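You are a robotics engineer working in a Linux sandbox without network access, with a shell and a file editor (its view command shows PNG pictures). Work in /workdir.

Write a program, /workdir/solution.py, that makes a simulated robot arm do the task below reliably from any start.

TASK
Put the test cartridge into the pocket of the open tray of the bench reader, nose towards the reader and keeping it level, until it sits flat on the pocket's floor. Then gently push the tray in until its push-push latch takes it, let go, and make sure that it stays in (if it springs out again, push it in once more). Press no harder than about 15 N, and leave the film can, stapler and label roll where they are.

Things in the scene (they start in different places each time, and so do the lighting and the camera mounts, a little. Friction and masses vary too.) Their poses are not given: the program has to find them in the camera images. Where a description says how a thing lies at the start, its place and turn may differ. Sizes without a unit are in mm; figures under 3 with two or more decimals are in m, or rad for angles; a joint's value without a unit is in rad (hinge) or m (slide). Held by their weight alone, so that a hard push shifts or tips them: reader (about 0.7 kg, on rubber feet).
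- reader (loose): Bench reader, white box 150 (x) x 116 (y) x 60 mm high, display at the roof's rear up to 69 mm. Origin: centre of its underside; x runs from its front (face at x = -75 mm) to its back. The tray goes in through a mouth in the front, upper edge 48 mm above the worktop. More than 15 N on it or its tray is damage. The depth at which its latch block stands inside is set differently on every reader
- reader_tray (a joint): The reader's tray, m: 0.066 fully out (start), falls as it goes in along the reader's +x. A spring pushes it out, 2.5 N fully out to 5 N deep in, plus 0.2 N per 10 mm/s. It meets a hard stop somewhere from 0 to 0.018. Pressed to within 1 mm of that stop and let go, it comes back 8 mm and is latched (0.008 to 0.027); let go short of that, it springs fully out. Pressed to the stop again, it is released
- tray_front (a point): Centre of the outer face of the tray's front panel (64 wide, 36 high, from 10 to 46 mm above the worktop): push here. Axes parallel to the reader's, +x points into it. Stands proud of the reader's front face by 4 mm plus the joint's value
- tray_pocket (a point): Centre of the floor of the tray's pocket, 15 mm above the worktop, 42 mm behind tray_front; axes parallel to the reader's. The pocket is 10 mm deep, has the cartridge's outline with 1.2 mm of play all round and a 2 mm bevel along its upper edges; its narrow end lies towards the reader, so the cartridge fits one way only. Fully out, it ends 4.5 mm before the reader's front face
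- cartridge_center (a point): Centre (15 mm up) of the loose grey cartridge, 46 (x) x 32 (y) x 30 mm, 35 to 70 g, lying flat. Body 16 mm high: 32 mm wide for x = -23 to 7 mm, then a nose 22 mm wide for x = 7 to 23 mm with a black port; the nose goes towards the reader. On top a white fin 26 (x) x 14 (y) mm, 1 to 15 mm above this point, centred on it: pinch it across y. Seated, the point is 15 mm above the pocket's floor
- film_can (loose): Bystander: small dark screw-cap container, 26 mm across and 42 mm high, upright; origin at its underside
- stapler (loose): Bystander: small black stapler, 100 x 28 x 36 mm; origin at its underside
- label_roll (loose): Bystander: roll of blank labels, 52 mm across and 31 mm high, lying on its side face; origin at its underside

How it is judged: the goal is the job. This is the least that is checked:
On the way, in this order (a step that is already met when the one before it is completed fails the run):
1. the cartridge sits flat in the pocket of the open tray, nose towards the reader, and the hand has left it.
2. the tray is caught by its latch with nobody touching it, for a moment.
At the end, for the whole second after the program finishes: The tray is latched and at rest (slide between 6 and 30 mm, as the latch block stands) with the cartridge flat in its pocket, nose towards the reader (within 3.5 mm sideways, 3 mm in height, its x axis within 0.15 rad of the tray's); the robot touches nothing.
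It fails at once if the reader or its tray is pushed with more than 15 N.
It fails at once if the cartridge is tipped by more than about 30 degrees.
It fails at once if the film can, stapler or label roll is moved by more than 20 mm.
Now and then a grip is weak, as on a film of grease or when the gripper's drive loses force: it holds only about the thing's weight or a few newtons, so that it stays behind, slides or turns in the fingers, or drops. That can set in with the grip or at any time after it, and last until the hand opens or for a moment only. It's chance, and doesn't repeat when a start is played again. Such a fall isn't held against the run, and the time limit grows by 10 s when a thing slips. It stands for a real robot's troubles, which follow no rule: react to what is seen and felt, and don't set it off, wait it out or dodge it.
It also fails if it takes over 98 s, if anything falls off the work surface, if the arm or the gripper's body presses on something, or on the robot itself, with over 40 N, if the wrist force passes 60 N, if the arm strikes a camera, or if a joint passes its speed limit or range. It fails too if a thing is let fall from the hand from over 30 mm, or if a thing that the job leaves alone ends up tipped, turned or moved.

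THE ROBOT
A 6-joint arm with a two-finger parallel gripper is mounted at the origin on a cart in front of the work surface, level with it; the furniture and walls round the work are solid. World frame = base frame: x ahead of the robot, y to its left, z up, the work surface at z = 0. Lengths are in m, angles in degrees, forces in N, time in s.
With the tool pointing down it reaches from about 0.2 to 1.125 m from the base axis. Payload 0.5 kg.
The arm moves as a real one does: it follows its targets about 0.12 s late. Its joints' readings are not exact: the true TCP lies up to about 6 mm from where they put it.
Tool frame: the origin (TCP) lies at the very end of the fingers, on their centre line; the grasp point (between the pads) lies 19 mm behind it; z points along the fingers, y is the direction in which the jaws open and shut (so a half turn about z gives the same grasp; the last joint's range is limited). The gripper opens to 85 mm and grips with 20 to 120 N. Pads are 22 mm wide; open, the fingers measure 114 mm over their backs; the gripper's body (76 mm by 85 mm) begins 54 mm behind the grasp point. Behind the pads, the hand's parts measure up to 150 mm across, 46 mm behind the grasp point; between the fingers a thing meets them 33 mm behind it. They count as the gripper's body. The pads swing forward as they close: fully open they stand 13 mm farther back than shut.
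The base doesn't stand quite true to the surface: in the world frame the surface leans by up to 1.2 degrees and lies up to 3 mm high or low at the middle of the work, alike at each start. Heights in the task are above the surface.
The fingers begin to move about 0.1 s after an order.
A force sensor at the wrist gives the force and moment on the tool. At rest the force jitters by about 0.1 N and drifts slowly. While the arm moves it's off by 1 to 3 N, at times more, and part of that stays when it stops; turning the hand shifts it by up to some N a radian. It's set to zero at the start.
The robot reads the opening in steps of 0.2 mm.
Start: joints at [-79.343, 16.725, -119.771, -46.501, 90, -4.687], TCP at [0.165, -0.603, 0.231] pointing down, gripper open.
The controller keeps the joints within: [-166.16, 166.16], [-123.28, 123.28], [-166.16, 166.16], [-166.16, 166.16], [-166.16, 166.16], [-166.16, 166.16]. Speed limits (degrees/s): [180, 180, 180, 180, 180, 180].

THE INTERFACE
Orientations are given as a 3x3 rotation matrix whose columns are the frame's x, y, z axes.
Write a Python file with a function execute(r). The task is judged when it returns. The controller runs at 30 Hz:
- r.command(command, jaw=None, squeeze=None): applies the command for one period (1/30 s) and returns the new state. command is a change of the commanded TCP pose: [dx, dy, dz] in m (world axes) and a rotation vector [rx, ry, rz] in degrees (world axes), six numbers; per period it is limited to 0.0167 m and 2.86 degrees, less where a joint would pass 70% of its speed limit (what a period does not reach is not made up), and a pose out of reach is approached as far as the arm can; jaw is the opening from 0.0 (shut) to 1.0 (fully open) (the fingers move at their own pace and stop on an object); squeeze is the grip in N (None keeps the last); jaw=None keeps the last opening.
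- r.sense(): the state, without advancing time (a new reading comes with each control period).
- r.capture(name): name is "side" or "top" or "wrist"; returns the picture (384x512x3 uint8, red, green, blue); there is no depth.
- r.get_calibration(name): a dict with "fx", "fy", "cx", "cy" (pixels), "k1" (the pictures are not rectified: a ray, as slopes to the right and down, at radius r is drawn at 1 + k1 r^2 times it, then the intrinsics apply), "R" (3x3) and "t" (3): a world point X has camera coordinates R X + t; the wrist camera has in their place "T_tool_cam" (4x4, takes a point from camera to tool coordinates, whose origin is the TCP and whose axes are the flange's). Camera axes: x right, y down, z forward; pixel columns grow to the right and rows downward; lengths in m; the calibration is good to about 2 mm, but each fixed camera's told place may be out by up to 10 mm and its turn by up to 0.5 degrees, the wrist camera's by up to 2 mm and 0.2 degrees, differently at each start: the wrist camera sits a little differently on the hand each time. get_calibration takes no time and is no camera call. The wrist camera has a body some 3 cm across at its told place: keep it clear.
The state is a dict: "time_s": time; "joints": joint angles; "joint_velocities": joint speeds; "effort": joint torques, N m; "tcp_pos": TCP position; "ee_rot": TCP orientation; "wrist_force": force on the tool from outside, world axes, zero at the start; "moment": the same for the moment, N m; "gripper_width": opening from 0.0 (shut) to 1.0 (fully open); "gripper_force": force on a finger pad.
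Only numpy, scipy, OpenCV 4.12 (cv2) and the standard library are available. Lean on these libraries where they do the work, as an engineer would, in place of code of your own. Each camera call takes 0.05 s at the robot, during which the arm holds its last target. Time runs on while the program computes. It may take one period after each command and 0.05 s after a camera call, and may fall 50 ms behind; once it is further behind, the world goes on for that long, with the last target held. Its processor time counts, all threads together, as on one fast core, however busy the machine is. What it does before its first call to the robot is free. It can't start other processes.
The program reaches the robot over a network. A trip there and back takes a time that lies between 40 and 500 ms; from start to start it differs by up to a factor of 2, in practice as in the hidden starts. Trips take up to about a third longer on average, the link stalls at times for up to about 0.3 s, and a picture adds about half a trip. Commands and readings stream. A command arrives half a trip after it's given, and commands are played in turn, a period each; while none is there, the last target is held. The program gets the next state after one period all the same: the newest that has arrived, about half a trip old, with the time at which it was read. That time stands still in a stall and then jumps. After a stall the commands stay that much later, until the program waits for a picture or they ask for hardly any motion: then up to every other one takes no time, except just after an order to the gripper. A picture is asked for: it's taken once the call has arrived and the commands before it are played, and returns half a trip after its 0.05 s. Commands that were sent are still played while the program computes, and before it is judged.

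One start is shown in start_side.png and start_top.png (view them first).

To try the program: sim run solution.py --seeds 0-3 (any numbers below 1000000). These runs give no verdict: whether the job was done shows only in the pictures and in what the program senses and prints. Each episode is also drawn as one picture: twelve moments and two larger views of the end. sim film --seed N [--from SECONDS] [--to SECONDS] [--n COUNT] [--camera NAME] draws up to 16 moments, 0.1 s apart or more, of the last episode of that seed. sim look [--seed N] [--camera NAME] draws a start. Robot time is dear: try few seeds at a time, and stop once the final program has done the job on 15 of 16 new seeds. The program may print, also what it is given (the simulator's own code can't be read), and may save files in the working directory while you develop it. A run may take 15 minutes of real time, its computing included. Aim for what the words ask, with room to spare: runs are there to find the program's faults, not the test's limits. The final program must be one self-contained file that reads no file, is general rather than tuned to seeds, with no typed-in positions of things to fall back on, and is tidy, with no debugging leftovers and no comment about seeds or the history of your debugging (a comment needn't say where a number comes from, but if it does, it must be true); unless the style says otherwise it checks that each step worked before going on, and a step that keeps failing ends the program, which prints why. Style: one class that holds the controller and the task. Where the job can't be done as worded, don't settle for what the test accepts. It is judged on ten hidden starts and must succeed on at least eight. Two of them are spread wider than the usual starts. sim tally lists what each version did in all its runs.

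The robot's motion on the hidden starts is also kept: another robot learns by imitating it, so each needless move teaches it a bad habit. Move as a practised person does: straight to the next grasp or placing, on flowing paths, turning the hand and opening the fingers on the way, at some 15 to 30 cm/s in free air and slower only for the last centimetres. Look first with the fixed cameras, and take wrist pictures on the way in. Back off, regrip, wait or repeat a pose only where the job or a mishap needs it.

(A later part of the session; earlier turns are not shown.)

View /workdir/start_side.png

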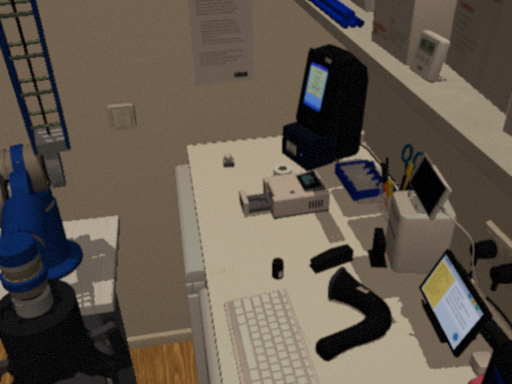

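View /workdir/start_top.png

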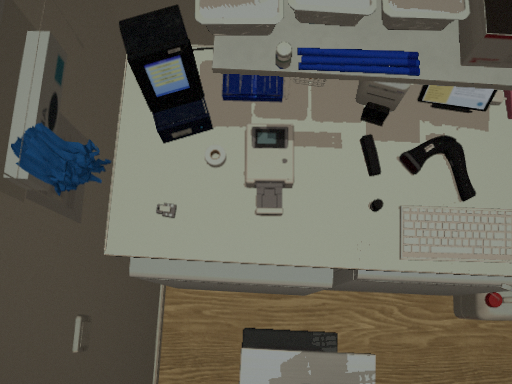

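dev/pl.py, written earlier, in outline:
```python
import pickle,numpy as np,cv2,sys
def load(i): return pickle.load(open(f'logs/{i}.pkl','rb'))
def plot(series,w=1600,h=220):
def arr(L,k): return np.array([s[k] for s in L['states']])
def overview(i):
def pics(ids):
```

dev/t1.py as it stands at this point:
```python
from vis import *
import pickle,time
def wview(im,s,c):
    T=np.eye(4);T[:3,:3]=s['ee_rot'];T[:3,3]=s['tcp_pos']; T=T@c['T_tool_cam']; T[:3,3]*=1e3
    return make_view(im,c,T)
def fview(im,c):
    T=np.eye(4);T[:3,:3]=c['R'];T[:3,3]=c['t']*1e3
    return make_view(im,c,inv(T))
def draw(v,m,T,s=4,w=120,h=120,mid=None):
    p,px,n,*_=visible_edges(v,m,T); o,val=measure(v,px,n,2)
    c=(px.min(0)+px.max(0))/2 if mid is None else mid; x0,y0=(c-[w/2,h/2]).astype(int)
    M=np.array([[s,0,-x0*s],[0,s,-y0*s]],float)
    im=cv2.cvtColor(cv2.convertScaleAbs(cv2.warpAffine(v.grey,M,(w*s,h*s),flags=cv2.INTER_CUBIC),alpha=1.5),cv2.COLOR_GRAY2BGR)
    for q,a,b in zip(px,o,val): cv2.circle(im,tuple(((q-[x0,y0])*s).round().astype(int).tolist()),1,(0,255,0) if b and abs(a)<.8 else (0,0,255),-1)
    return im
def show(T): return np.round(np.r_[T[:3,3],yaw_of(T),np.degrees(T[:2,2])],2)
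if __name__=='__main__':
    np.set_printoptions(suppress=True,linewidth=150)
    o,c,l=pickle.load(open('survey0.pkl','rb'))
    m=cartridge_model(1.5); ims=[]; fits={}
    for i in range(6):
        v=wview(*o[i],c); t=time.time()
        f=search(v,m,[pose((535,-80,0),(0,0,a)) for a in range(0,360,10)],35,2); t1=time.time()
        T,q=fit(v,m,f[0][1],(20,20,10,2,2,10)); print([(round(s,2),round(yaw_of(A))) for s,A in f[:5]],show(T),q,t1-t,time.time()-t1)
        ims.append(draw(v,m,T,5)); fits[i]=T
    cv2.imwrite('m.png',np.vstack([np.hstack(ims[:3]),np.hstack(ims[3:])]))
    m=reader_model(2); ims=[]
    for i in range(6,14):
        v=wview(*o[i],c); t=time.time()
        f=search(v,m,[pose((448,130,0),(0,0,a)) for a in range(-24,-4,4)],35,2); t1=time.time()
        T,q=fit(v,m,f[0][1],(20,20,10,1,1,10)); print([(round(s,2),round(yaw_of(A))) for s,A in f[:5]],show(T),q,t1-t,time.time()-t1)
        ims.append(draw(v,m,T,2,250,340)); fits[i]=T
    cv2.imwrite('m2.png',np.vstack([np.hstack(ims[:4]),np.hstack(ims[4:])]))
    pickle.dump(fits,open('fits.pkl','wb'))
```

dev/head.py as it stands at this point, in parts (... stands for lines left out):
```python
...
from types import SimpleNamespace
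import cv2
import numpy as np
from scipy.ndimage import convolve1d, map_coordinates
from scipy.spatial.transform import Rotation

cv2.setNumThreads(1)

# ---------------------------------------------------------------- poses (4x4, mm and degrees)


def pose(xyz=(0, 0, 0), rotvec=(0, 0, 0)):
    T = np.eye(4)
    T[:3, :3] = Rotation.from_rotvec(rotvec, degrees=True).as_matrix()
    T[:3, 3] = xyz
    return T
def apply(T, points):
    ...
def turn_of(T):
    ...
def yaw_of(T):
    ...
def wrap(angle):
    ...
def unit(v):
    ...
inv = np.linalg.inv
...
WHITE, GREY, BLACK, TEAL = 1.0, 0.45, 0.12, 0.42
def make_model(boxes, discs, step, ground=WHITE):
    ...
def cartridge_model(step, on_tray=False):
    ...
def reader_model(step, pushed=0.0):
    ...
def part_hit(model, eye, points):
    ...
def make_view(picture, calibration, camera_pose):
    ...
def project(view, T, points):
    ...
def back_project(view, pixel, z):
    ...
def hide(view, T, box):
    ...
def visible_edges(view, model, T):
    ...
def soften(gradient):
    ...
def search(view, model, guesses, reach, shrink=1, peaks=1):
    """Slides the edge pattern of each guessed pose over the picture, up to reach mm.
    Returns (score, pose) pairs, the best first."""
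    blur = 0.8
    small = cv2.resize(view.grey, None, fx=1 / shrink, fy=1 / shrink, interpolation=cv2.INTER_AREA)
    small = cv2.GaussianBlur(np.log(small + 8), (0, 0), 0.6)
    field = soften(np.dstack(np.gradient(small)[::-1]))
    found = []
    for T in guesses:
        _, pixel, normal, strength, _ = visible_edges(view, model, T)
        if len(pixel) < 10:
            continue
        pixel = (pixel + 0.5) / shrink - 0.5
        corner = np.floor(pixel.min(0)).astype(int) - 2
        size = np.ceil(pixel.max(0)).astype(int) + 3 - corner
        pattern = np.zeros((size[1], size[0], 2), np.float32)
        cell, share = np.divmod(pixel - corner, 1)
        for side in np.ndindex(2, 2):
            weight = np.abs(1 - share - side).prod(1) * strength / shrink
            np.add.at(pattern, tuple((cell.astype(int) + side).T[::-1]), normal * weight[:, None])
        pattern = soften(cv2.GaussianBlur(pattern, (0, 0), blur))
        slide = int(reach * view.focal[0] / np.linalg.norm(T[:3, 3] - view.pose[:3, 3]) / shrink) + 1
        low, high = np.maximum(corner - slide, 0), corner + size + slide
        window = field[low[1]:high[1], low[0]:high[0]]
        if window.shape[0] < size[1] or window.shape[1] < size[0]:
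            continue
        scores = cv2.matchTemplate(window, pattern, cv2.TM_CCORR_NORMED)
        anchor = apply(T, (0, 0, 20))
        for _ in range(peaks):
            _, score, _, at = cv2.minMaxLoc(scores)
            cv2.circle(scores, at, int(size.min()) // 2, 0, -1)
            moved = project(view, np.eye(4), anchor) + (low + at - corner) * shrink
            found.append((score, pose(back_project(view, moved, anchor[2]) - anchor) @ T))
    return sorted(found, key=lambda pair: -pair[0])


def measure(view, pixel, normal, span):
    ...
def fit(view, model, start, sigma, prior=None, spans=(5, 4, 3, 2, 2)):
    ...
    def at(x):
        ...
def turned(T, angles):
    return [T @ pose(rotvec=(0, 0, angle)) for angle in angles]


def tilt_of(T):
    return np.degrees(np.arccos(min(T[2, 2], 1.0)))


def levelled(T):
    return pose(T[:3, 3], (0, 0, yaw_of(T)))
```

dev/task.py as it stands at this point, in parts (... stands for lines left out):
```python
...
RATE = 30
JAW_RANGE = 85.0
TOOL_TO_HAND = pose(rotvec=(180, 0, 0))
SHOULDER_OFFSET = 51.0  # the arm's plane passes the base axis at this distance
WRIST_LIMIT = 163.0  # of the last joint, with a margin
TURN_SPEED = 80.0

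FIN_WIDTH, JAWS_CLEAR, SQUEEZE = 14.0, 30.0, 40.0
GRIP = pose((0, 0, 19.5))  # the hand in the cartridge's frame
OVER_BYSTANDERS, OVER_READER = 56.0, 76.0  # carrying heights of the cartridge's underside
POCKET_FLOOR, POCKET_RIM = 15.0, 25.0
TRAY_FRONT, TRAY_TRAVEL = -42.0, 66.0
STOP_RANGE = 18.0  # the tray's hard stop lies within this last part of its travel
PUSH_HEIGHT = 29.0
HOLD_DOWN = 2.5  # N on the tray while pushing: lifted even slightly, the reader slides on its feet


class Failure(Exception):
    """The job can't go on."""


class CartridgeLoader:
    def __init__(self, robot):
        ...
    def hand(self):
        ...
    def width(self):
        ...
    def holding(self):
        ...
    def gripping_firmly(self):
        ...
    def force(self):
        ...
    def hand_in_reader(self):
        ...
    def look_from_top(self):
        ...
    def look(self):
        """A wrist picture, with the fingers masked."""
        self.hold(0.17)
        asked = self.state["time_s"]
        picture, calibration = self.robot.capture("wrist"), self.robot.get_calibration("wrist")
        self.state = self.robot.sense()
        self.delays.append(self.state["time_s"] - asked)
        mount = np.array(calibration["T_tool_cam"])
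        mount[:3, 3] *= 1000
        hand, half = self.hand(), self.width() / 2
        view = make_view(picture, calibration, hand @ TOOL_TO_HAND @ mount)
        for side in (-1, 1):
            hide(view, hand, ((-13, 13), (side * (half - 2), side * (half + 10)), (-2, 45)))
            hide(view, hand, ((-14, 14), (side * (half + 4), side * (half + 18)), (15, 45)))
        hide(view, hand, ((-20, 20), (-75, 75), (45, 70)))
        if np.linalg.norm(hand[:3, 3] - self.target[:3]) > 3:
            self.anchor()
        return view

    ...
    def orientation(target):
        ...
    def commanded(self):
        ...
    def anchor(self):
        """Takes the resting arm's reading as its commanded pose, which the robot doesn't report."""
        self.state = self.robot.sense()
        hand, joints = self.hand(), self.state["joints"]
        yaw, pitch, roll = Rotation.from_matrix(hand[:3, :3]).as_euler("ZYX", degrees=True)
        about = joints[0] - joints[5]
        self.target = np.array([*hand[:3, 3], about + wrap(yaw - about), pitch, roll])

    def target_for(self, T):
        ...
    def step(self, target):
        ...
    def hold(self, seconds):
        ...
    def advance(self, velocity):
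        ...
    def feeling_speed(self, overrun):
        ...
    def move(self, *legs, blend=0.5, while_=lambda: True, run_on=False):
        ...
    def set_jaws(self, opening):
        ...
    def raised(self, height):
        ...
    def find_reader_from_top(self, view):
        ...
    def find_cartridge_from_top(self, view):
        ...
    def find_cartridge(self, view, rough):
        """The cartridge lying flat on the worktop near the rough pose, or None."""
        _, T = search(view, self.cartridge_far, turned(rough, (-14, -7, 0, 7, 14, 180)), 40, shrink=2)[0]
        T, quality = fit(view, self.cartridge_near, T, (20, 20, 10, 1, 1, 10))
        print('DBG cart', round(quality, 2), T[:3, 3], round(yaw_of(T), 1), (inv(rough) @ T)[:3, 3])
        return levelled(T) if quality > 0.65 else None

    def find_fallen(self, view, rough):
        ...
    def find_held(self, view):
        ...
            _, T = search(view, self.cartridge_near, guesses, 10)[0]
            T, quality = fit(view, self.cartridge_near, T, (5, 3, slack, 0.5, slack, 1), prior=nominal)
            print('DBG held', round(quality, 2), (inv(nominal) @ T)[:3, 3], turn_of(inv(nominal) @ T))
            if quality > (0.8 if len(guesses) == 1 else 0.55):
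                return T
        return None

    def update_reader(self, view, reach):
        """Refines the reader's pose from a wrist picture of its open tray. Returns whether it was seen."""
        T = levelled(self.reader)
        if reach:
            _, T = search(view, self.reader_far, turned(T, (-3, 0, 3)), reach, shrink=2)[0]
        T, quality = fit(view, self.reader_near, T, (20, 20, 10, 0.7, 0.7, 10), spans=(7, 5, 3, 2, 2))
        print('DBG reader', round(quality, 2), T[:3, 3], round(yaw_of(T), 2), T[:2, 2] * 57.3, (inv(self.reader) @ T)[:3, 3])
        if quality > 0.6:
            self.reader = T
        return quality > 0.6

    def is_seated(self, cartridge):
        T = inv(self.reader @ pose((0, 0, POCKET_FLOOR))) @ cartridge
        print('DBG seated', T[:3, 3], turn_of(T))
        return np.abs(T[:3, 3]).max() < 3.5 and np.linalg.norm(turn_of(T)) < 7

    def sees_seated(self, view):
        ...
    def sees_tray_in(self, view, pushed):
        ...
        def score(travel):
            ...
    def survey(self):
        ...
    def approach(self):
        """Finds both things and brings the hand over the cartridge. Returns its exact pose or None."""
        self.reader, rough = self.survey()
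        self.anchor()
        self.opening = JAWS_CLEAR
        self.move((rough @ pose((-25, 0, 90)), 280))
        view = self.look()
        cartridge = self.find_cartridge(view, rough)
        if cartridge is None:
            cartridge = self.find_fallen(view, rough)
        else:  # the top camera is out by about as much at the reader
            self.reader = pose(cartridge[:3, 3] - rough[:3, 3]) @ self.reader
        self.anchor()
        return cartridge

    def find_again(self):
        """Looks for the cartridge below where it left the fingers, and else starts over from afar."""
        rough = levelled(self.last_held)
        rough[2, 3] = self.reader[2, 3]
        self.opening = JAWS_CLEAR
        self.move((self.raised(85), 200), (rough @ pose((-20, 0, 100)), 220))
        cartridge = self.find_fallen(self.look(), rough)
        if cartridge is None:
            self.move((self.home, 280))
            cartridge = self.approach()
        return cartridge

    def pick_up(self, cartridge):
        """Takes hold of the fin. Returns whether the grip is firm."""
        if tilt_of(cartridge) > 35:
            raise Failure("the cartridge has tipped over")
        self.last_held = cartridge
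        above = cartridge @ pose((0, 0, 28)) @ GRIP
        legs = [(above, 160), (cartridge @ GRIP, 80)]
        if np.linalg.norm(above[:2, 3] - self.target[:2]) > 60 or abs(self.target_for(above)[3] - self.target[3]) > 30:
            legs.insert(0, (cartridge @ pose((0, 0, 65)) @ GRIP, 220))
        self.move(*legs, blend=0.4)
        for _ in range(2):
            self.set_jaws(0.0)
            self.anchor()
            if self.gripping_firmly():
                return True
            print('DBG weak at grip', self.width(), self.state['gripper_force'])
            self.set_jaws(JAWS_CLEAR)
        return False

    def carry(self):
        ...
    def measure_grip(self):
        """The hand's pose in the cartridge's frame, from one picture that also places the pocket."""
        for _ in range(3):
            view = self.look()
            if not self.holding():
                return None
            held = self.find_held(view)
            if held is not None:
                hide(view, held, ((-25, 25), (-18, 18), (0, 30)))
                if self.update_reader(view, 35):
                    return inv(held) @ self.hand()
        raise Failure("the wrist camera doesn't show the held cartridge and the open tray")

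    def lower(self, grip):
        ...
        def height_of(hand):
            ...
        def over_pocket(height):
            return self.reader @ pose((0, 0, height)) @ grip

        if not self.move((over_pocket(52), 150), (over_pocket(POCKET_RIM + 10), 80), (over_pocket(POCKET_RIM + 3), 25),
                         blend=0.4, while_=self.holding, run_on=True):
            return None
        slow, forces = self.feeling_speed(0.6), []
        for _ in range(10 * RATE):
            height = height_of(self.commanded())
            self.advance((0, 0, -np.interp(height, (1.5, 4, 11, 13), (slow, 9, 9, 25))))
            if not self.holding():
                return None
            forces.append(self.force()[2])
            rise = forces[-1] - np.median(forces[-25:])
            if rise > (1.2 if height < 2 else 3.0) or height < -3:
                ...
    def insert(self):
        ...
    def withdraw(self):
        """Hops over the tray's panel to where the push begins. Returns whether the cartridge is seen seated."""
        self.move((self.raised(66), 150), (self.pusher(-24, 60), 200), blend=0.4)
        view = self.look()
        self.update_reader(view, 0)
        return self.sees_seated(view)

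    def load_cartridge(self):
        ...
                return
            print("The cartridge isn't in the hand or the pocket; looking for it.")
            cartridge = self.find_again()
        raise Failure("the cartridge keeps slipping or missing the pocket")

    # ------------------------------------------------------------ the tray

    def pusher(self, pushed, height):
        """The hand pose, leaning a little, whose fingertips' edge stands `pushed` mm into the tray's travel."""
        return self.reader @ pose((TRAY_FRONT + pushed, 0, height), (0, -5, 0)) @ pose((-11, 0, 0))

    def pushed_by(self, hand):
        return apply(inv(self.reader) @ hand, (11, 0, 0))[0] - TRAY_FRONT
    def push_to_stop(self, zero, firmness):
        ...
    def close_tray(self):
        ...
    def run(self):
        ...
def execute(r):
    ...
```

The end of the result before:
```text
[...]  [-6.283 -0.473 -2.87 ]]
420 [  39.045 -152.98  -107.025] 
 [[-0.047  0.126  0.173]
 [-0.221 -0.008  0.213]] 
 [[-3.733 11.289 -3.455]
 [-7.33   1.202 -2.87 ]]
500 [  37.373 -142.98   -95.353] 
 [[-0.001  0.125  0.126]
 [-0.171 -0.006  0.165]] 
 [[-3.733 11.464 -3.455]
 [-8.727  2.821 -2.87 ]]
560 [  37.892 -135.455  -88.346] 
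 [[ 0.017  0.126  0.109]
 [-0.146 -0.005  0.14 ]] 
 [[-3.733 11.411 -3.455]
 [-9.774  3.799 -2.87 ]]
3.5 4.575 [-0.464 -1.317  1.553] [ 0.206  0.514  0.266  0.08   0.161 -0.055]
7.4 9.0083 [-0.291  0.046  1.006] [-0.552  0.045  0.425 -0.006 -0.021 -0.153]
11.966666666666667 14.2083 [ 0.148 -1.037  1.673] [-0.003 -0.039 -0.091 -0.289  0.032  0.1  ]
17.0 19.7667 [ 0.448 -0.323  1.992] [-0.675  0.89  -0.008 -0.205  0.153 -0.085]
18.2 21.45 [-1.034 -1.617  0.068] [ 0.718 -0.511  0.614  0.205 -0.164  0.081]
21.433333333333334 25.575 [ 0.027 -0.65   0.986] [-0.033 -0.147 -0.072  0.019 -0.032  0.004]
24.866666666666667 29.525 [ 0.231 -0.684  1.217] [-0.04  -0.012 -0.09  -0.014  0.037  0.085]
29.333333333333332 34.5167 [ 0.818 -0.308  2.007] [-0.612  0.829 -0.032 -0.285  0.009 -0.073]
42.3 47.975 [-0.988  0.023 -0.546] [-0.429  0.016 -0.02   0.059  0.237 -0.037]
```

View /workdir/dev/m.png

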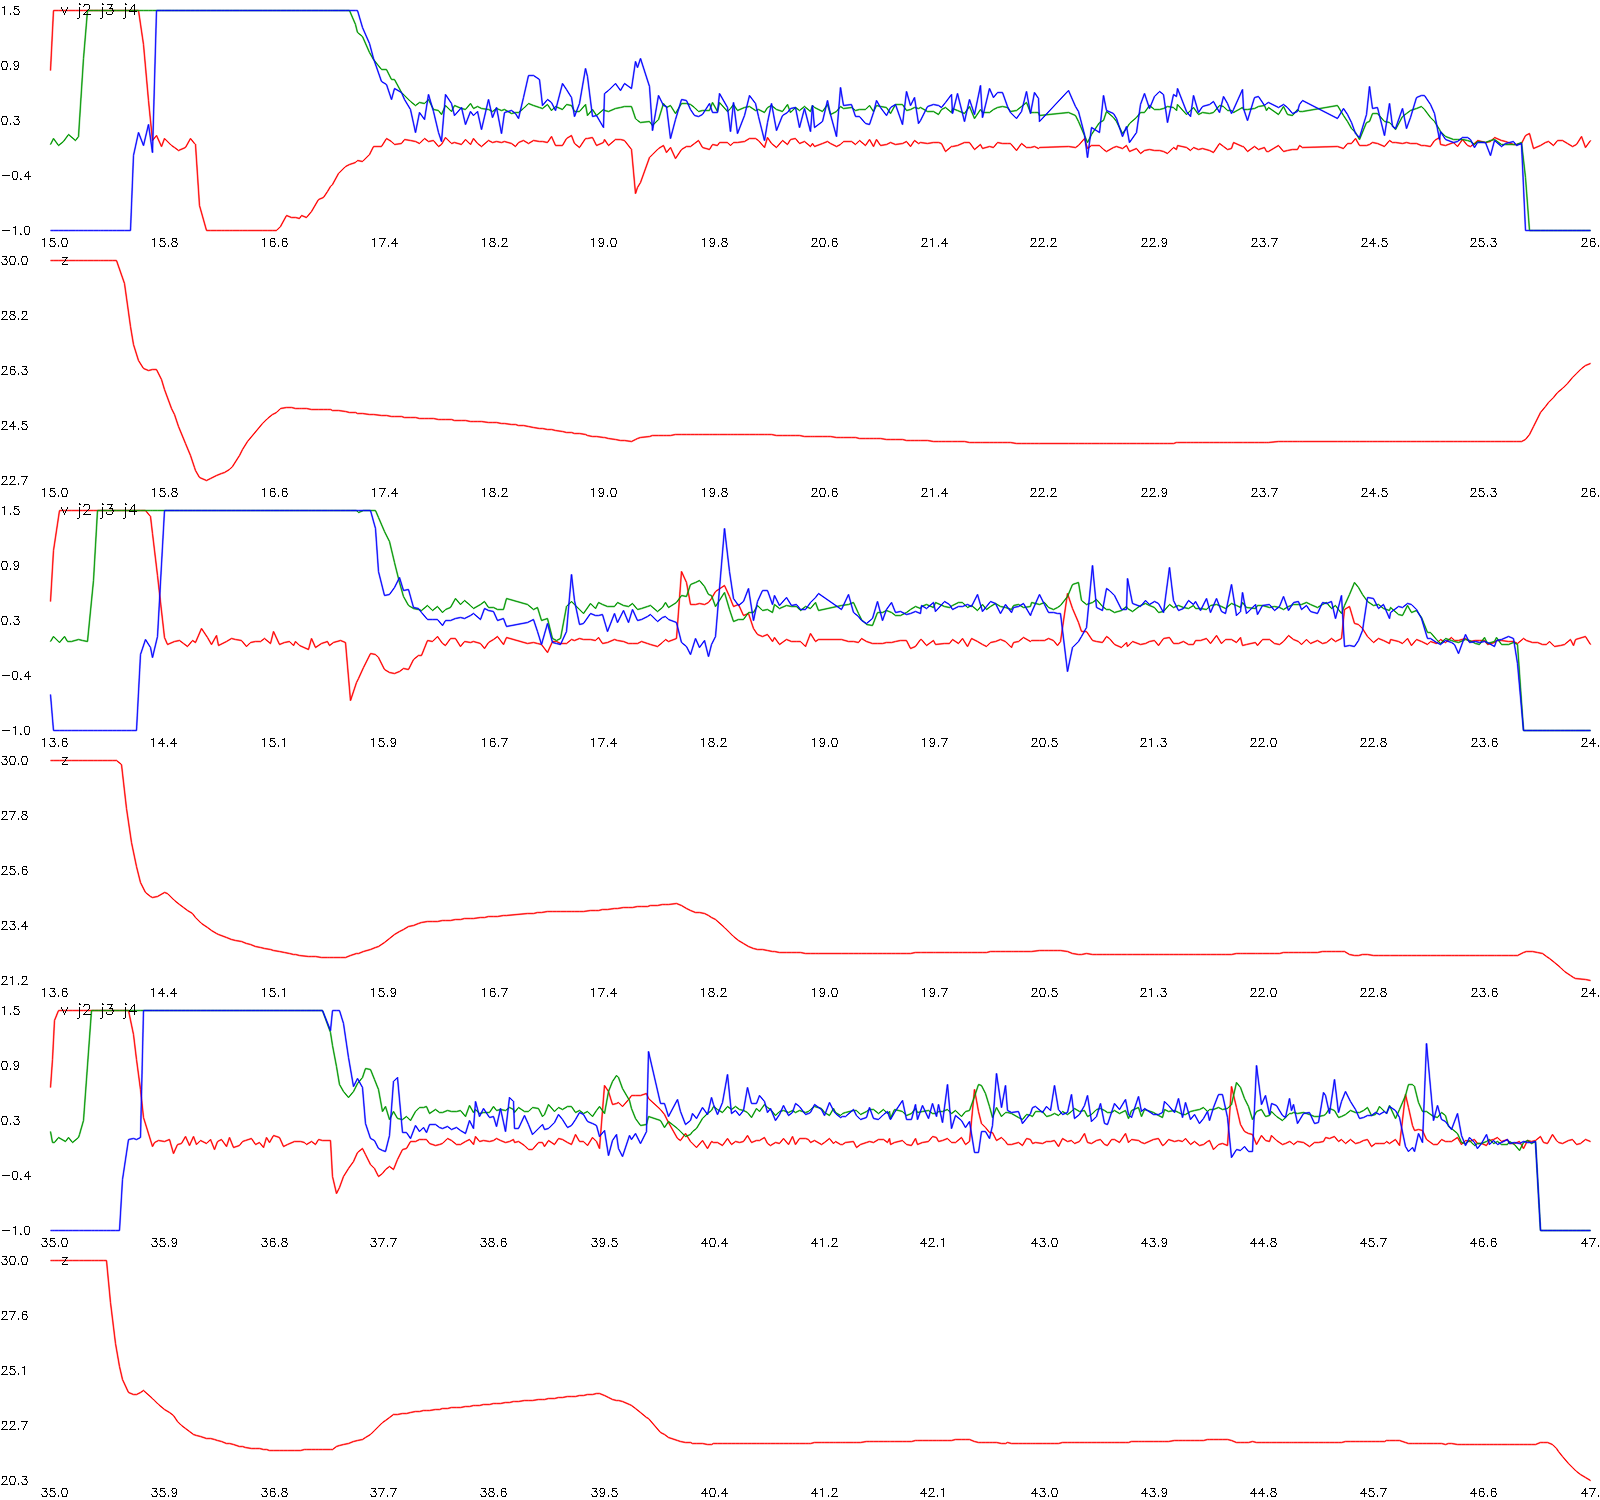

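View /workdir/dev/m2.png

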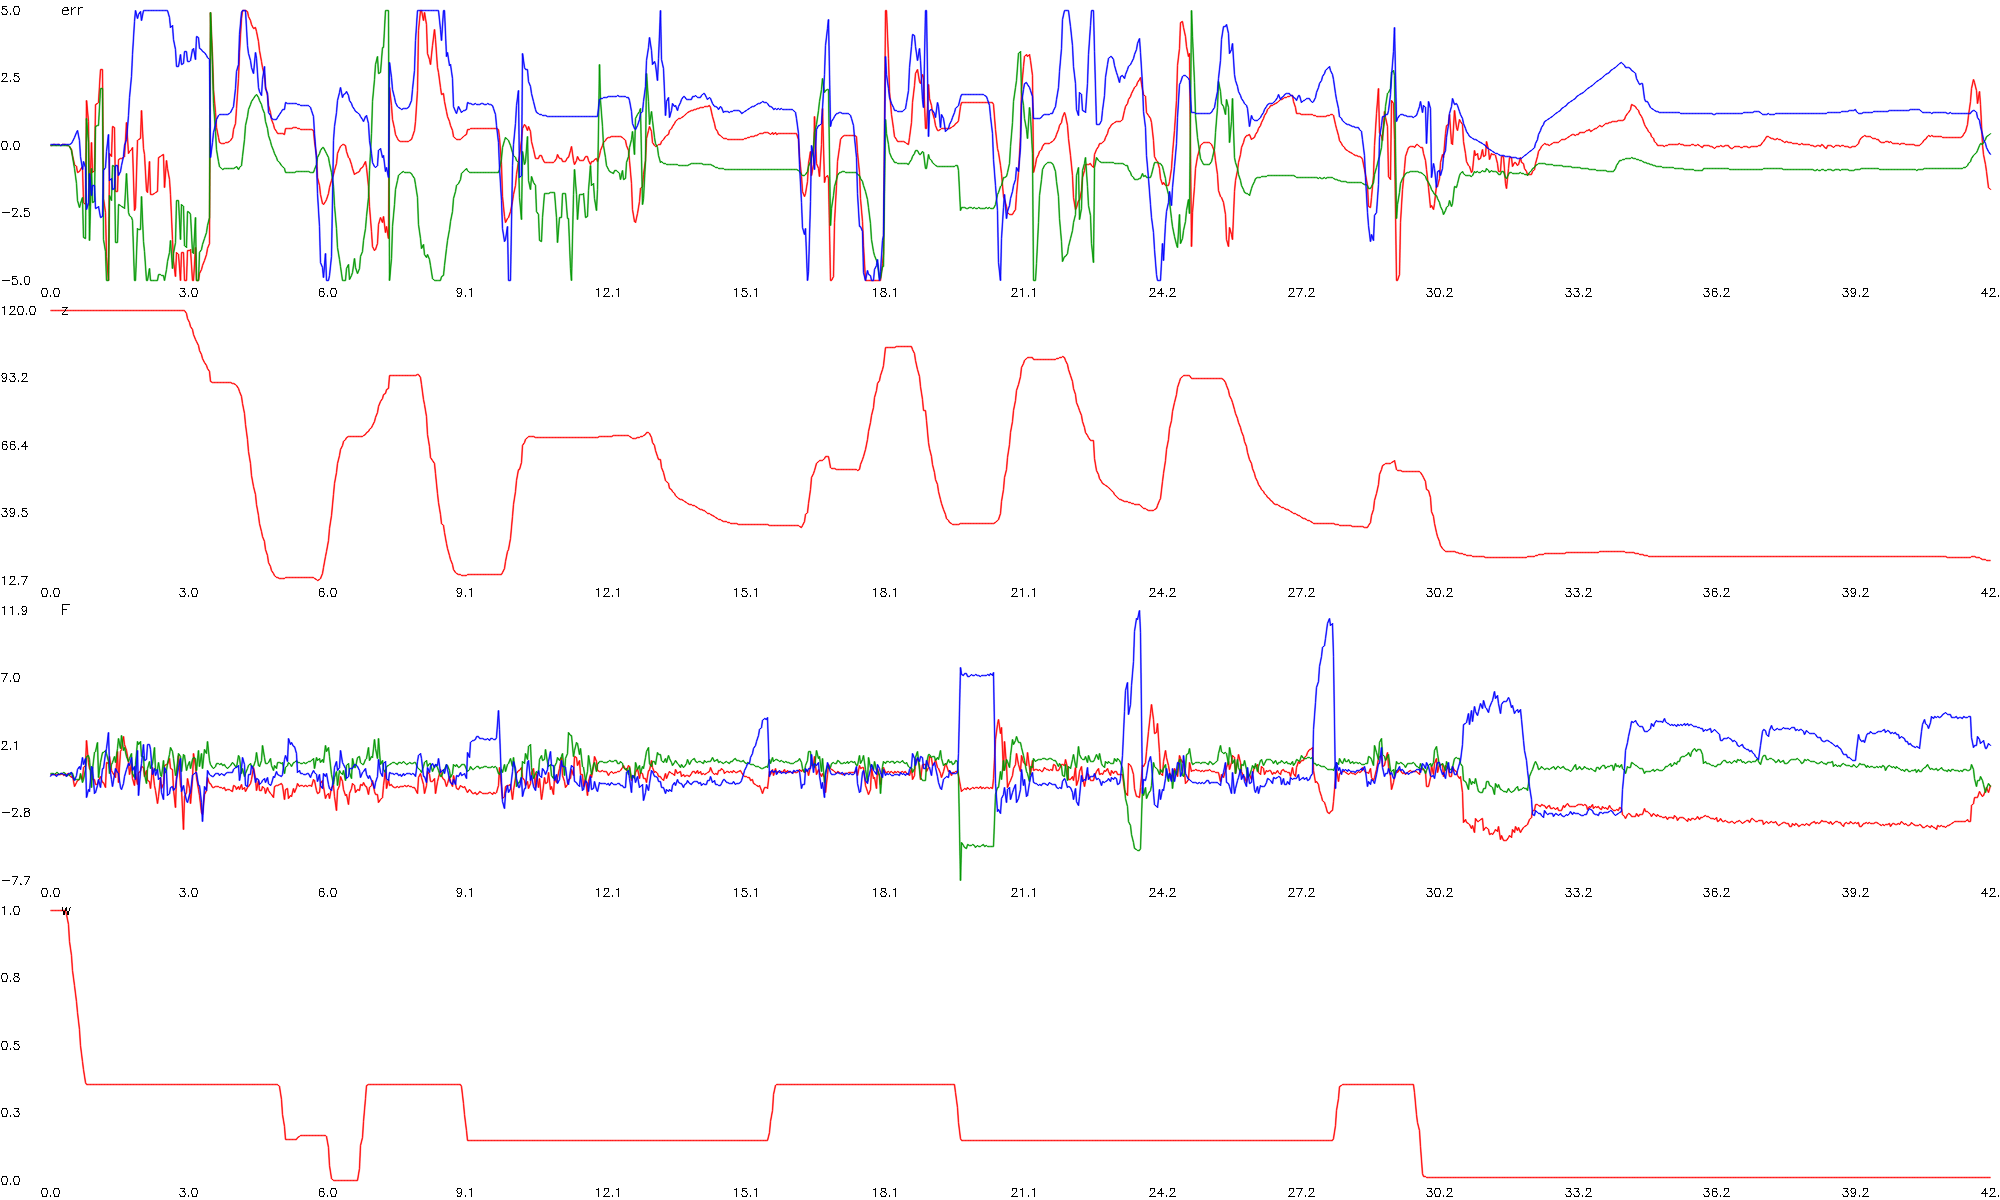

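```bash
cd /workdir/dev; cat > t4.py <<'E'
from pl import *
from head import *
from t1 import wview,show,draw as _d
import t1,head
t1.visible_edges=head.visible_edges
np.set_printoptions(suppress=True,precision=2,linewidth=160)
m=reader_model(2); ims=[]
for i,j,T0 in [(2,2,(438.6,129.7,0,-13.8)),(3,2,(513.5,97,-2.4,-11.5)),(4,3,(526.2,111.8,-1.9,12.7)),(4,4,(526.2,111.8,-1.9,12.7)),(4,6,(524,113.3,-2,12.4)),(4,7,(522.2,112.5,-3.4,11.5))]:
    n,im,s,c,k=load(i)['pics'][j]; v=wview(im,s,c); v.hidden=v.hidden.astype(np.uint8)
    T,q=fit(v,m,pose(T0[:3],(0,0,T0[3])),(20,20,10,.7,.7,10),spans=(7,5,3,2,2)); print(show(T),q)
    ims.append(_d(v,m,T,4,170,190,mid=project(v,T,(5,0,25))))
cv2.imwrite('m.png',np.vstack([np.hstack(ims[:3]),np.hstack(ims[3:])]))
E
sed -i 's/alpha=1.5),cv2.COLOR_GRAY2BGR/alpha=1.1),cv2.COLOR_GRAY2BGR/' t1.py; python3 t4.py
```

View /workdir/dev/m.png

```text
[438.6  129.73   0.02 -13.81   0.22  -1.04] 0.8962962962962963
[513.53  97.02  -2.45 -11.52   0.73  -0.75] 0.8074074074074075
[526.23 111.82  -1.89  12.7    0.09  -0.95] 0.952
[524.65 111.73   5.77  12.83  -0.23  -0.04] 0.7608695652173914
[523.95 113.28  -1.98  12.37   0.02  -0.98] 0.9411764705882353
[522.25 112.54  -3.34  11.49   0.72  -0.19] 0.6885245901639344
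```

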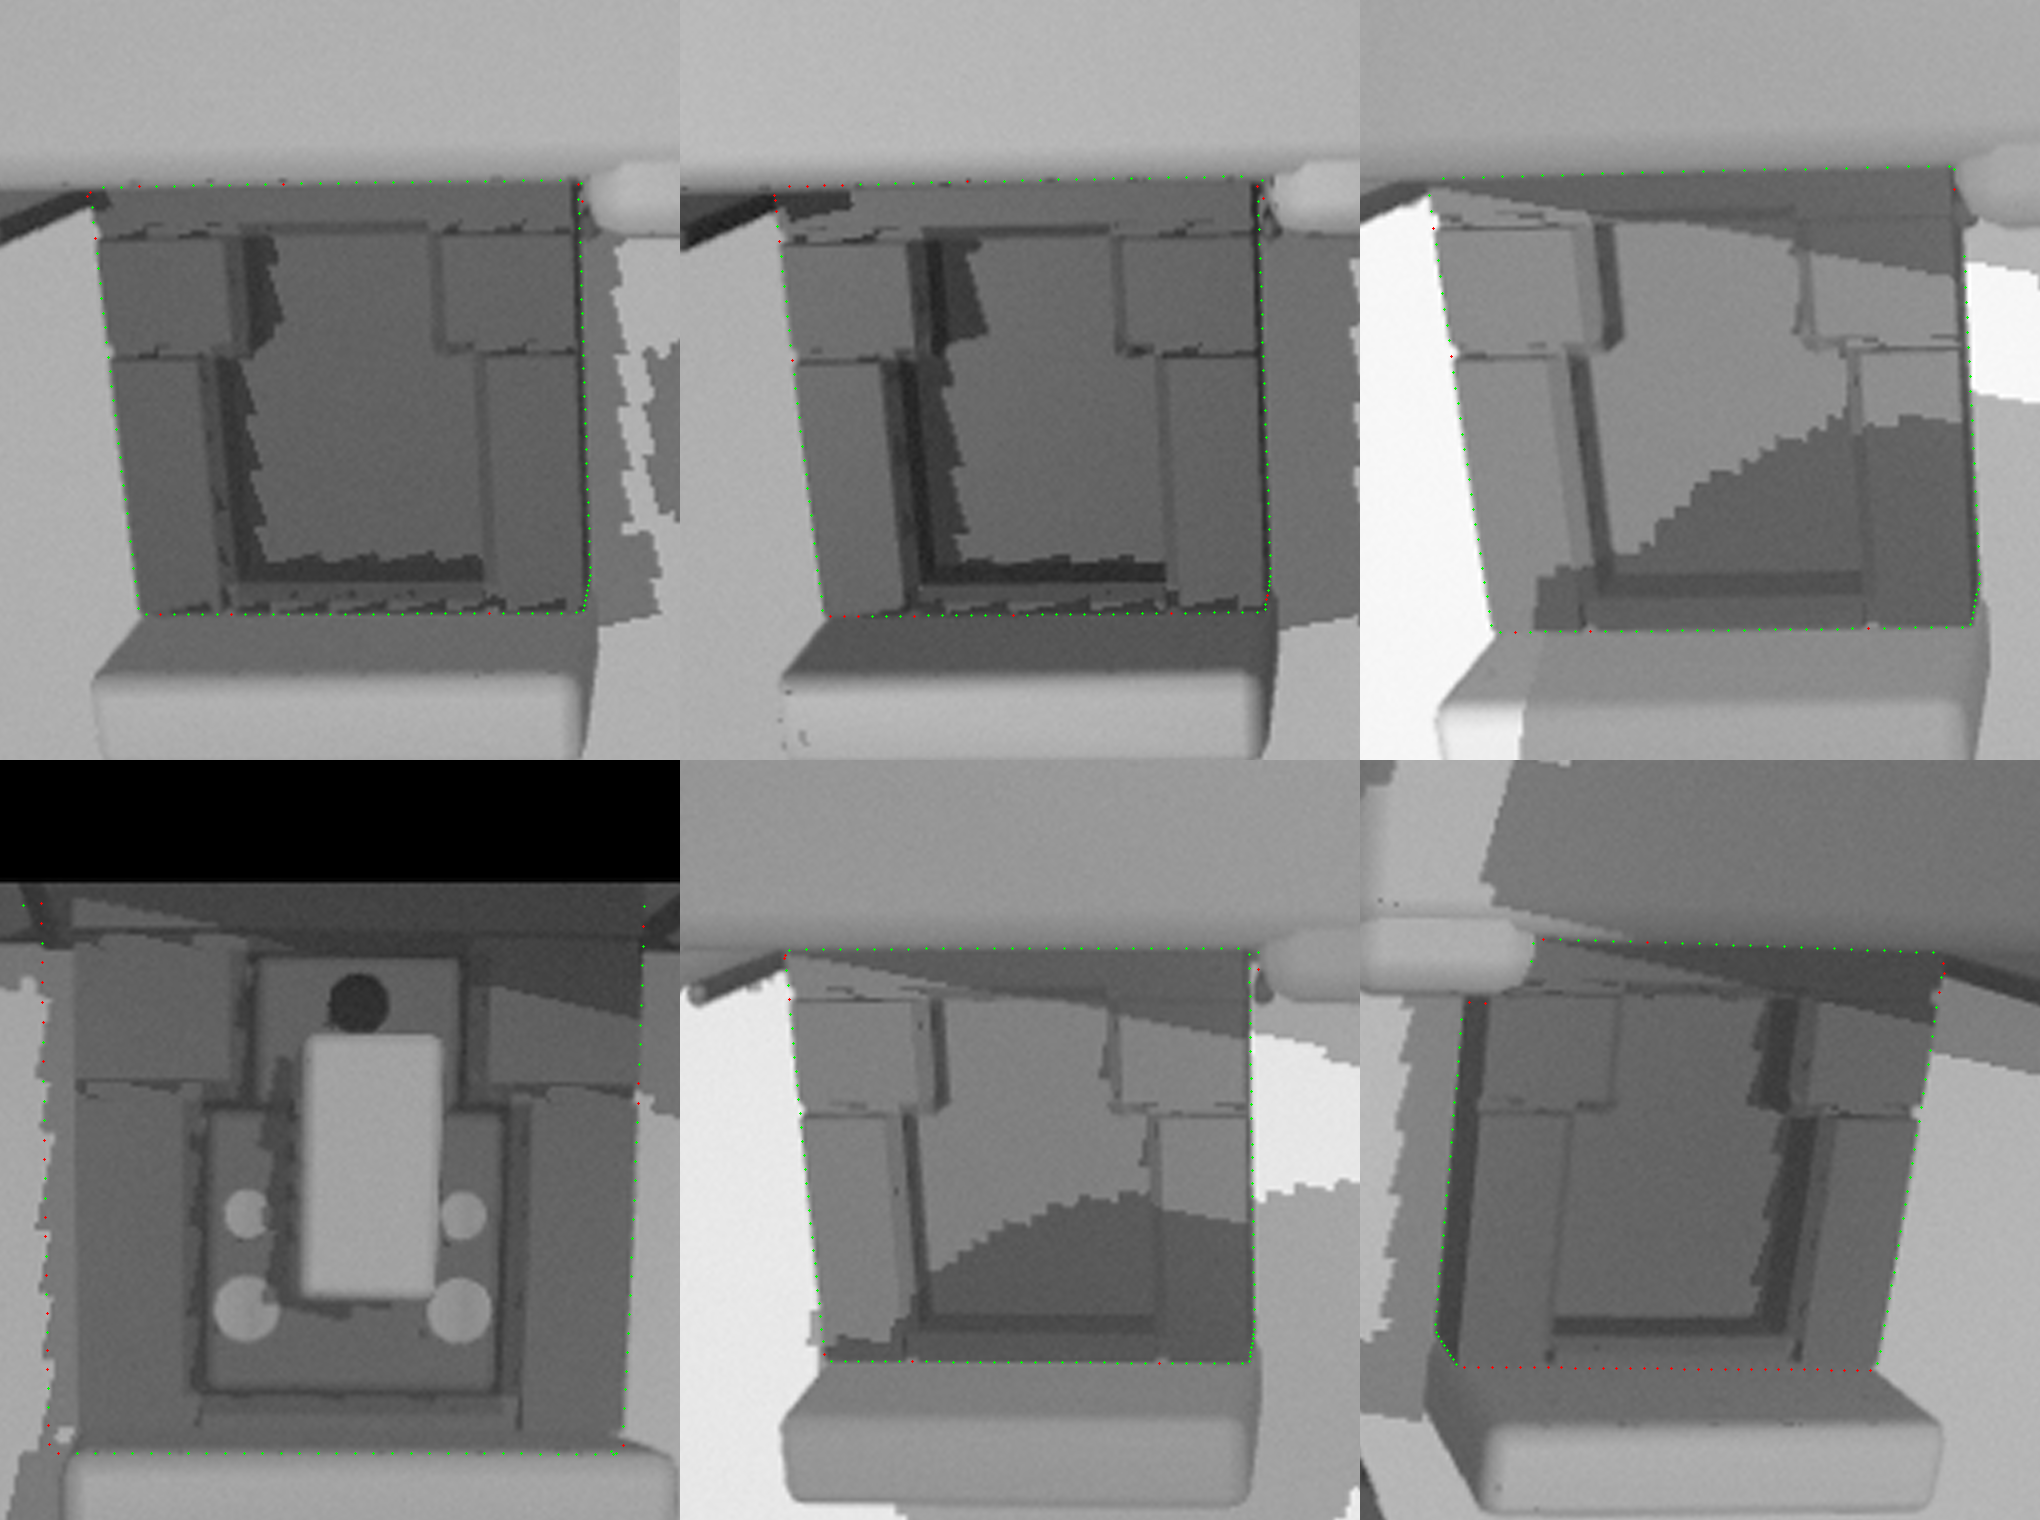

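```bash
cd /workdir/dev; python3 - <<'E'
h=open('head.py').read()
h=h.replace('''def levelled(T):
    return pose(T[:3, 3], (0, 0, yaw_of(T)))
''','''def levelled(T):
    """The pose laid flat on the worktop's slope."""
    return pose(T[:3, 3], WORKTOP_LEAN) @ pose(rotvec=(0, 0, yaw_of(T)))
''').replace('''# ---------------------------------------------------------------- poses (4x4, mm and degrees)
''','''WORKTOP_LEAN = (0.9, 0.2, 0.0)  # rotation vector: the worktop against the robot's base

# ---------------------------------------------------------------- poses (4x4, mm and degrees)
''').replace("return sorted(found, key=lambda pair: -pair[0])","return sorted(found, key=lambda pair: -pair[0]) or [(0.0, guesses[0])]")
open('head.py','w').write(h)
s=open('task.py').read()
def rep(a,b):
    global s
    assert s.count(a)==1,a
    s=s.replace(a,b)
def between(a,b,new):
    global s
    i=s.index(a); j=s.index(b,i); s=s[:i]+new+s[j:]
rep('''PUSH_HEIGHT = 29.0
HOLD_DOWN = 2.5  # N on the tray while pushing: lifted even slightly, the reader slides on its feet
''','''PUSH_HEIGHT, PUSH_SLOPE = 40.0, 0.27  # of the fingertips at the first touch; their drop per mm pushed
PUSH_LEAN, PUSH_LEAN_RATE = 2.0, 0.09  # of the hand at the first touch; its gain per mm pushed
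''')
rep('''        if np.linalg.norm(hand[:3, 3] - self.target[:3]) > 3:
            self.anchor()
''','')
rep('self.hold(0.17)','self.hold(0.23)')
rep('''"""Takes the resting arm's reading as its commanded pose, which the robot doesn't report."""''','''"""Takes the reading of the resting, unloaded arm as its commanded pose, which isn't reported."""''')
rep('''            self.set_jaws(0.0)
            self.anchor()
''','''            self.set_jaws(0.0)
''')
rep('''        T, quality = fit(view, self.cartridge_near, T, (20, 20, 10, 1, 1, 10))''','''        T, quality = fit(view, self.cartridge_near, levelled(T), (20, 20, 10, 0.7, 0.7, 10))''')
between('    def update_reader','    def is_seated','''    def update_reader(self, view):
        """Refines the reader's pose from a wrist picture of its open tray. Returns whether it was seen."""
        fits = []
        for rise in (-5, 0, 5):
            guesses = turned(levelled(self.reader) @ pose((0, 0, rise)), (-2, 0, 2))
            _, T = search(view, self.reader_far, guesses, 35, shrink=2)[0]
            fits.append(fit(view, self.reader_near, levelled(T), (20, 20, 10, 0.4, 0.4, 10), spans=(4, 3, 2, 2)))
        T, quality = max(fits, key=lambda pair: pair[1])
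        print('DBG reader', [round(q, 2) for _, q in fits], [round(A[2, 3], 1) for A, q in fits], T[:3, 3], round(yaw_of(T), 2), T[:2, 2] * 57.3, (inv(self.reader) @ T)[:3, 3])
        if quality > 0.6:
            self.reader = T
        return quality > 0.6

''')
rep('''            self.reader = pose(cartridge[:3, 3] - rough[:3, 3]) @ self.reader
''','''            offset = self.reader[:3, 3] - rough[:3, 3]
            self.reader[:3, 3] = apply(pose(cartridge[:3, 3], WORKTOP_LEAN), offset)
''')
rep('''        cartridge = self.find_fallen(self.look(), rough)
        if cartridge is None:
''','''        view = self.look()
        if np.linalg.norm(rough[:2, 3] - self.reader[:2, 3]) < 50:
            self.update_reader(view)
        cartridge = self.find_fallen(view, rough)
        self.anchor()
        if cartridge is None:
''')
rep('''                if self.update_reader(view, 35):
                    return inv(held) @ self.hand()
''','''                if self.update_reader(view):
                    grip = inv(held) @ self.hand()
                    before = self.target.copy()
                    self.anchor()
                    print('DBG anchor', self.target - before)
                    return grip
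''')
rep('(1.5, 4, 11, 13), (slow, 9, 9, 25)','(2, 4.5, 11, 13), (slow, 9, 9, 25)')
rep('height < 2 else','height < 2.5 else')
rep('''        self.move((self.raised(66), 150), (self.pusher(-24, 60), 200), blend=0.4)
        view = self.look()
        self.update_reader(view, 0)
        return self.sees_seated(view)
''','''        self.move((self.raised(68), 150), (self.pusher(-18, above=22), 200), blend=0.4)
        return self.sees_seated(self.look())
''')
between('    def pusher(','    def run(','''    def pusher(self, pushed, above=0.0):
        """The hand pose whose fingertips' front edge stands `pushed` mm into the tray's travel.

        The reader slides on its feet under the tray's spring if the pads lift it at all, so they slide a
        little down the panel throughout, which holds it down. Leaning the hand more and more meanwhile keeps
        the arm's joints from reversing, where they stick, and the knuckles clear of the reader's face."""
        tip = (TRAY_FRONT + pushed, 0, PUSH_HEIGHT - PUSH_SLOPE * pushed + above)
        return self.reader @ pose(tip, (0, -PUSH_LEAN - PUSH_LEAN_RATE * pushed, 0)) @ pose((-11, 0, 0))

    def pushed_by(self, hand):
        return apply(inv(self.reader) @ hand, (11, 0, 0))[0] - TRAY_FRONT

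    def push_to_stop(self, zero):
        """Pushes until the force rises clearly above the spring's. Returns how far in that was."""
        slow, pushed = self.feeling_speed(1.2), self.pushed_by(self.commanded())
        while pushed < TRAY_TRAVEL + 5:
            speed = np.interp(TRAY_TRAVEL - STOP_RANGE - pushed, (2, 14), (slow, 35))
            pushed += speed / RATE * (self.stale < 2)
            self.step(self.target_for(self.pusher(pushed)))
            felt = self.pushed_by(self.hand())
            spring = np.interp(felt, (0, TRAY_TRAVEL), (2.5, 5)) + (1.0 if felt < 42 else 0)
            if 2 * self.state["gripper_force"] > spring + 0.9 or zero[0] - self.force()[0] > spring + 2.5:
                break
        return self.pushed_by(self.hand())

    def close_tray(self):
        self.opening, self.squeeze = 1.0, 20.0
        zero = self.force()
        self.move((self.pusher(-10, above=2), 110), (self.pusher(-2), 35), blend=0.4, run_on=True)
        stop = self.push_to_stop(zero)
        print('DBG stop', stop)
        self.move((self.reader @ pose((-24, 0, -4)) @ inv(self.reader) @ self.commanded(), 60), blend=0.3)
        view = self.look()
        print('DBG', self.force() - zero, self.state['gripper_force'])
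        self.sees_tray_in(view, stop - 8)

''')
open('task.py','w').write(s)
E
cat head.py task.py wrap.py > run.py; cd ..; sim run dev/run.py --seeds 0-3
```

```text
seed 0: ran (23.91 s, 0.46 s of it while the program computed)
  peaks (forces smoothed over 0.04 s; joint_speed as a share of its limit): {'wrist_N': 12.1, 'joint_speed': 0.49}
  printed:
    DBG cart 0.9 [525.98 -92.59  -4.82] 88.7 [-2.95  3.89 -4.82]
    DBG seated [ 135.38 -192.71  -15.  ] [ -0.   -0.  102.6]
    DBG held 0.99 [-0.11 -0.98  1.17] [-0.11 -0.3   0.29]
    DBG reader [0.92, 0.92, 0.92] [np.float64(-0.1), np.float64(-0.1), np.float64(-0.1)] [438.51 129.72  -0.15] -13.79 [ 0.27 -1.14] [-2.95  2.11  0.87]
    DBG anchor [ 0.3   0.41 -0.42  0.06  0.04 -0.03]
    DBG touch 0.79 -0.02 1.61 [0.375, 0.36660000000000004]
    DBG seatq 0.75
    DBG seated [0.86 0.44 0.69] [-0.95 -0.44 -0.01]
    DBG stop 55.959013883608364
    DBG [0.07 0.3  0.02] 0.0
    DBG trayin 0.4860841631889343 0.18688970804214478
    log 6
seed 1: ran (30.93 s, 0.38 s of it while the program computed)
  peaks (forces smoothed over 0.04 s; joint_speed as a share of its limit): {'wrist_N': 12.98, 'joint_speed': 0.47}
  printed:
    DBG cart 0.98 [ 550.1  -144.32   -5.59] 148.8 [-17.64  11.56  -5.59]
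    DBG seated [ -32.07 -250.4   -15.  ] [ -0.    0.  136.7]
    DBG held 0.87 [1.66 1.13 0.45] [ 0.09 -0.02 -0.16]
    DBG reader [0.93, 0.92, 0.92] [np.float64(-2.1), np.float64(-2.1), np.float64(-2.1)] [525.58 113.29  -2.08] 13.02 [ 0.27 -1.12] [-2.08  6.66 -0.62]
    DBG anchor [ 0.36 -0.   -0.35  0.03  0.05 -0.01]
    DBG touch 9.89 5.08 3.92 [0.47500000000000053, 0.47499999999999964]
    The cartridge caught on the pocket's rim; measuring again.
    DBG held 0.86 [1.64 1.11 0.45] [-0.04  0.18 -0.11]
    DBG reader [0.93, 0.93, 0.93] [np.float64(-2.1), np.float64(-2.1), np.float64(-2.1)] [525.53 112.71  -2.08] 12.63 [ 0.18 -1.06] [-0.18 -0.55  0.01]
    DBG anchor [ 0.1   0.5   0.26  0.03 -0.04  0.  ]
    DBG touch 1.84 1.32 1.25 [0.47500000000000053, 0.47499999999999964, 0.46669999999999945]
    DBG seatq 0.73
    DBG seated [ 0.71 -0.77  1.47] [-0.91 -0.32  0.23]
    DBG stop 59.58984897795477
    DBG [-0.16  0.37  0.04] 0.0
    DBG trayin 0.4692228138446808 0.18461023271083832
    log 8
seed 2: ran (21.99 s, 0.36 s of it while the program computed)
  peaks (forces smoothed over 0.04 s; joint_speed as a share of its limit): {'wrist_N': 9.39, 'joint_speed': 0.26}
  printed:
    DBG cart 0.87 [ 542.87 -105.17   -5.4 ] -58.4 [ -2.27 -10.25  -5.4 ]
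    DBG seated [  69.35 -192.24  -15.  ] [  0.     0.   -46.38]
    DBG held 0.9 [-0.67 -0.57  0.31] [ 0.11 -0.15 -0.05]
    DBG reader [0.86, 0.86, 0.86] [np.float64(-2.5), np.float64(-2.5), np.float64(-2.5)] [513.71  97.06  -2.51] -11.52 [ 0.63 -1.12] [-1.28 -0.49 -0.39]
    DBG anchor [ 0.6  -0.25 -0.11 -0.01 -0.01 -0.  ]
    DBG touch 1.47 0.82 1.76 [0.35829999999999984, 0.39999999999999947]
    DBG seatq 0.71
    DBG seated [0.52 0.18 0.57] [-0.87 -0.58 -0.31]
    DBG stop 53.23962681778049
    DBG [ 0.13 -0.03 -0.25] 0.0
    DBG trayin 0.41106244921684265 0.19768966734409332
    log 5
seed 3: ran (29.07 s, 0.48 s of it while the program computed)
  peaks (forces smoothed over 0.04 s; joint_speed as a share of its limit): {'wrist_N': 12.58, 'joint_speed': 0.44}
  printed:
    DBG cart 0.91 [ 451.46 -105.97   -3.8 ] 61.6 [ 5.09  3.78 -3.8 ]
    DBG seated [ -49.08 -109.27  -15.  ] [-0.    0.   59.71]
    DBG held 0.9 [-0.69 -0.36  0.13] [-0.04 -0.24 -0.13]
    DBG reader [0.83, 0.83, 0.83] [np.float64(-4.3), np.float64(-4.3), np.float64(-4.3)] [495.96   3.57  -4.28] 2.51 [ 0.74 -0.86] [-1.03 -1.27 -2.05]
    DBG anchor [ 0.23  0.14  0.29  0.02 -0.04 -0.02]
    DBG touch 2.43 1.79 2.14 [0.625, 0.6166999999999998]
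    DBG seatq 0.67
    DBG seated [ 1.34 -0.55  2.22] [-1.04 -1.26  0.12]
    DBG stop 61.84346658900512
    DBG [ 0.08 -0.1  -0.38] 0.0
    DBG trayin 0.4815753102302551 0.24153588712215424
    log 7
seed 0 drawn, picture: /workdir/pics/film_20_0.png
seed 1 drawn, picture: /workdir/pics/film_20_1.png
seed 2 drawn, picture: /workdir/pics/film_20_2.png
seed 3 drawn, picture: /workdir/pics/film_20_3.png
4 run
```

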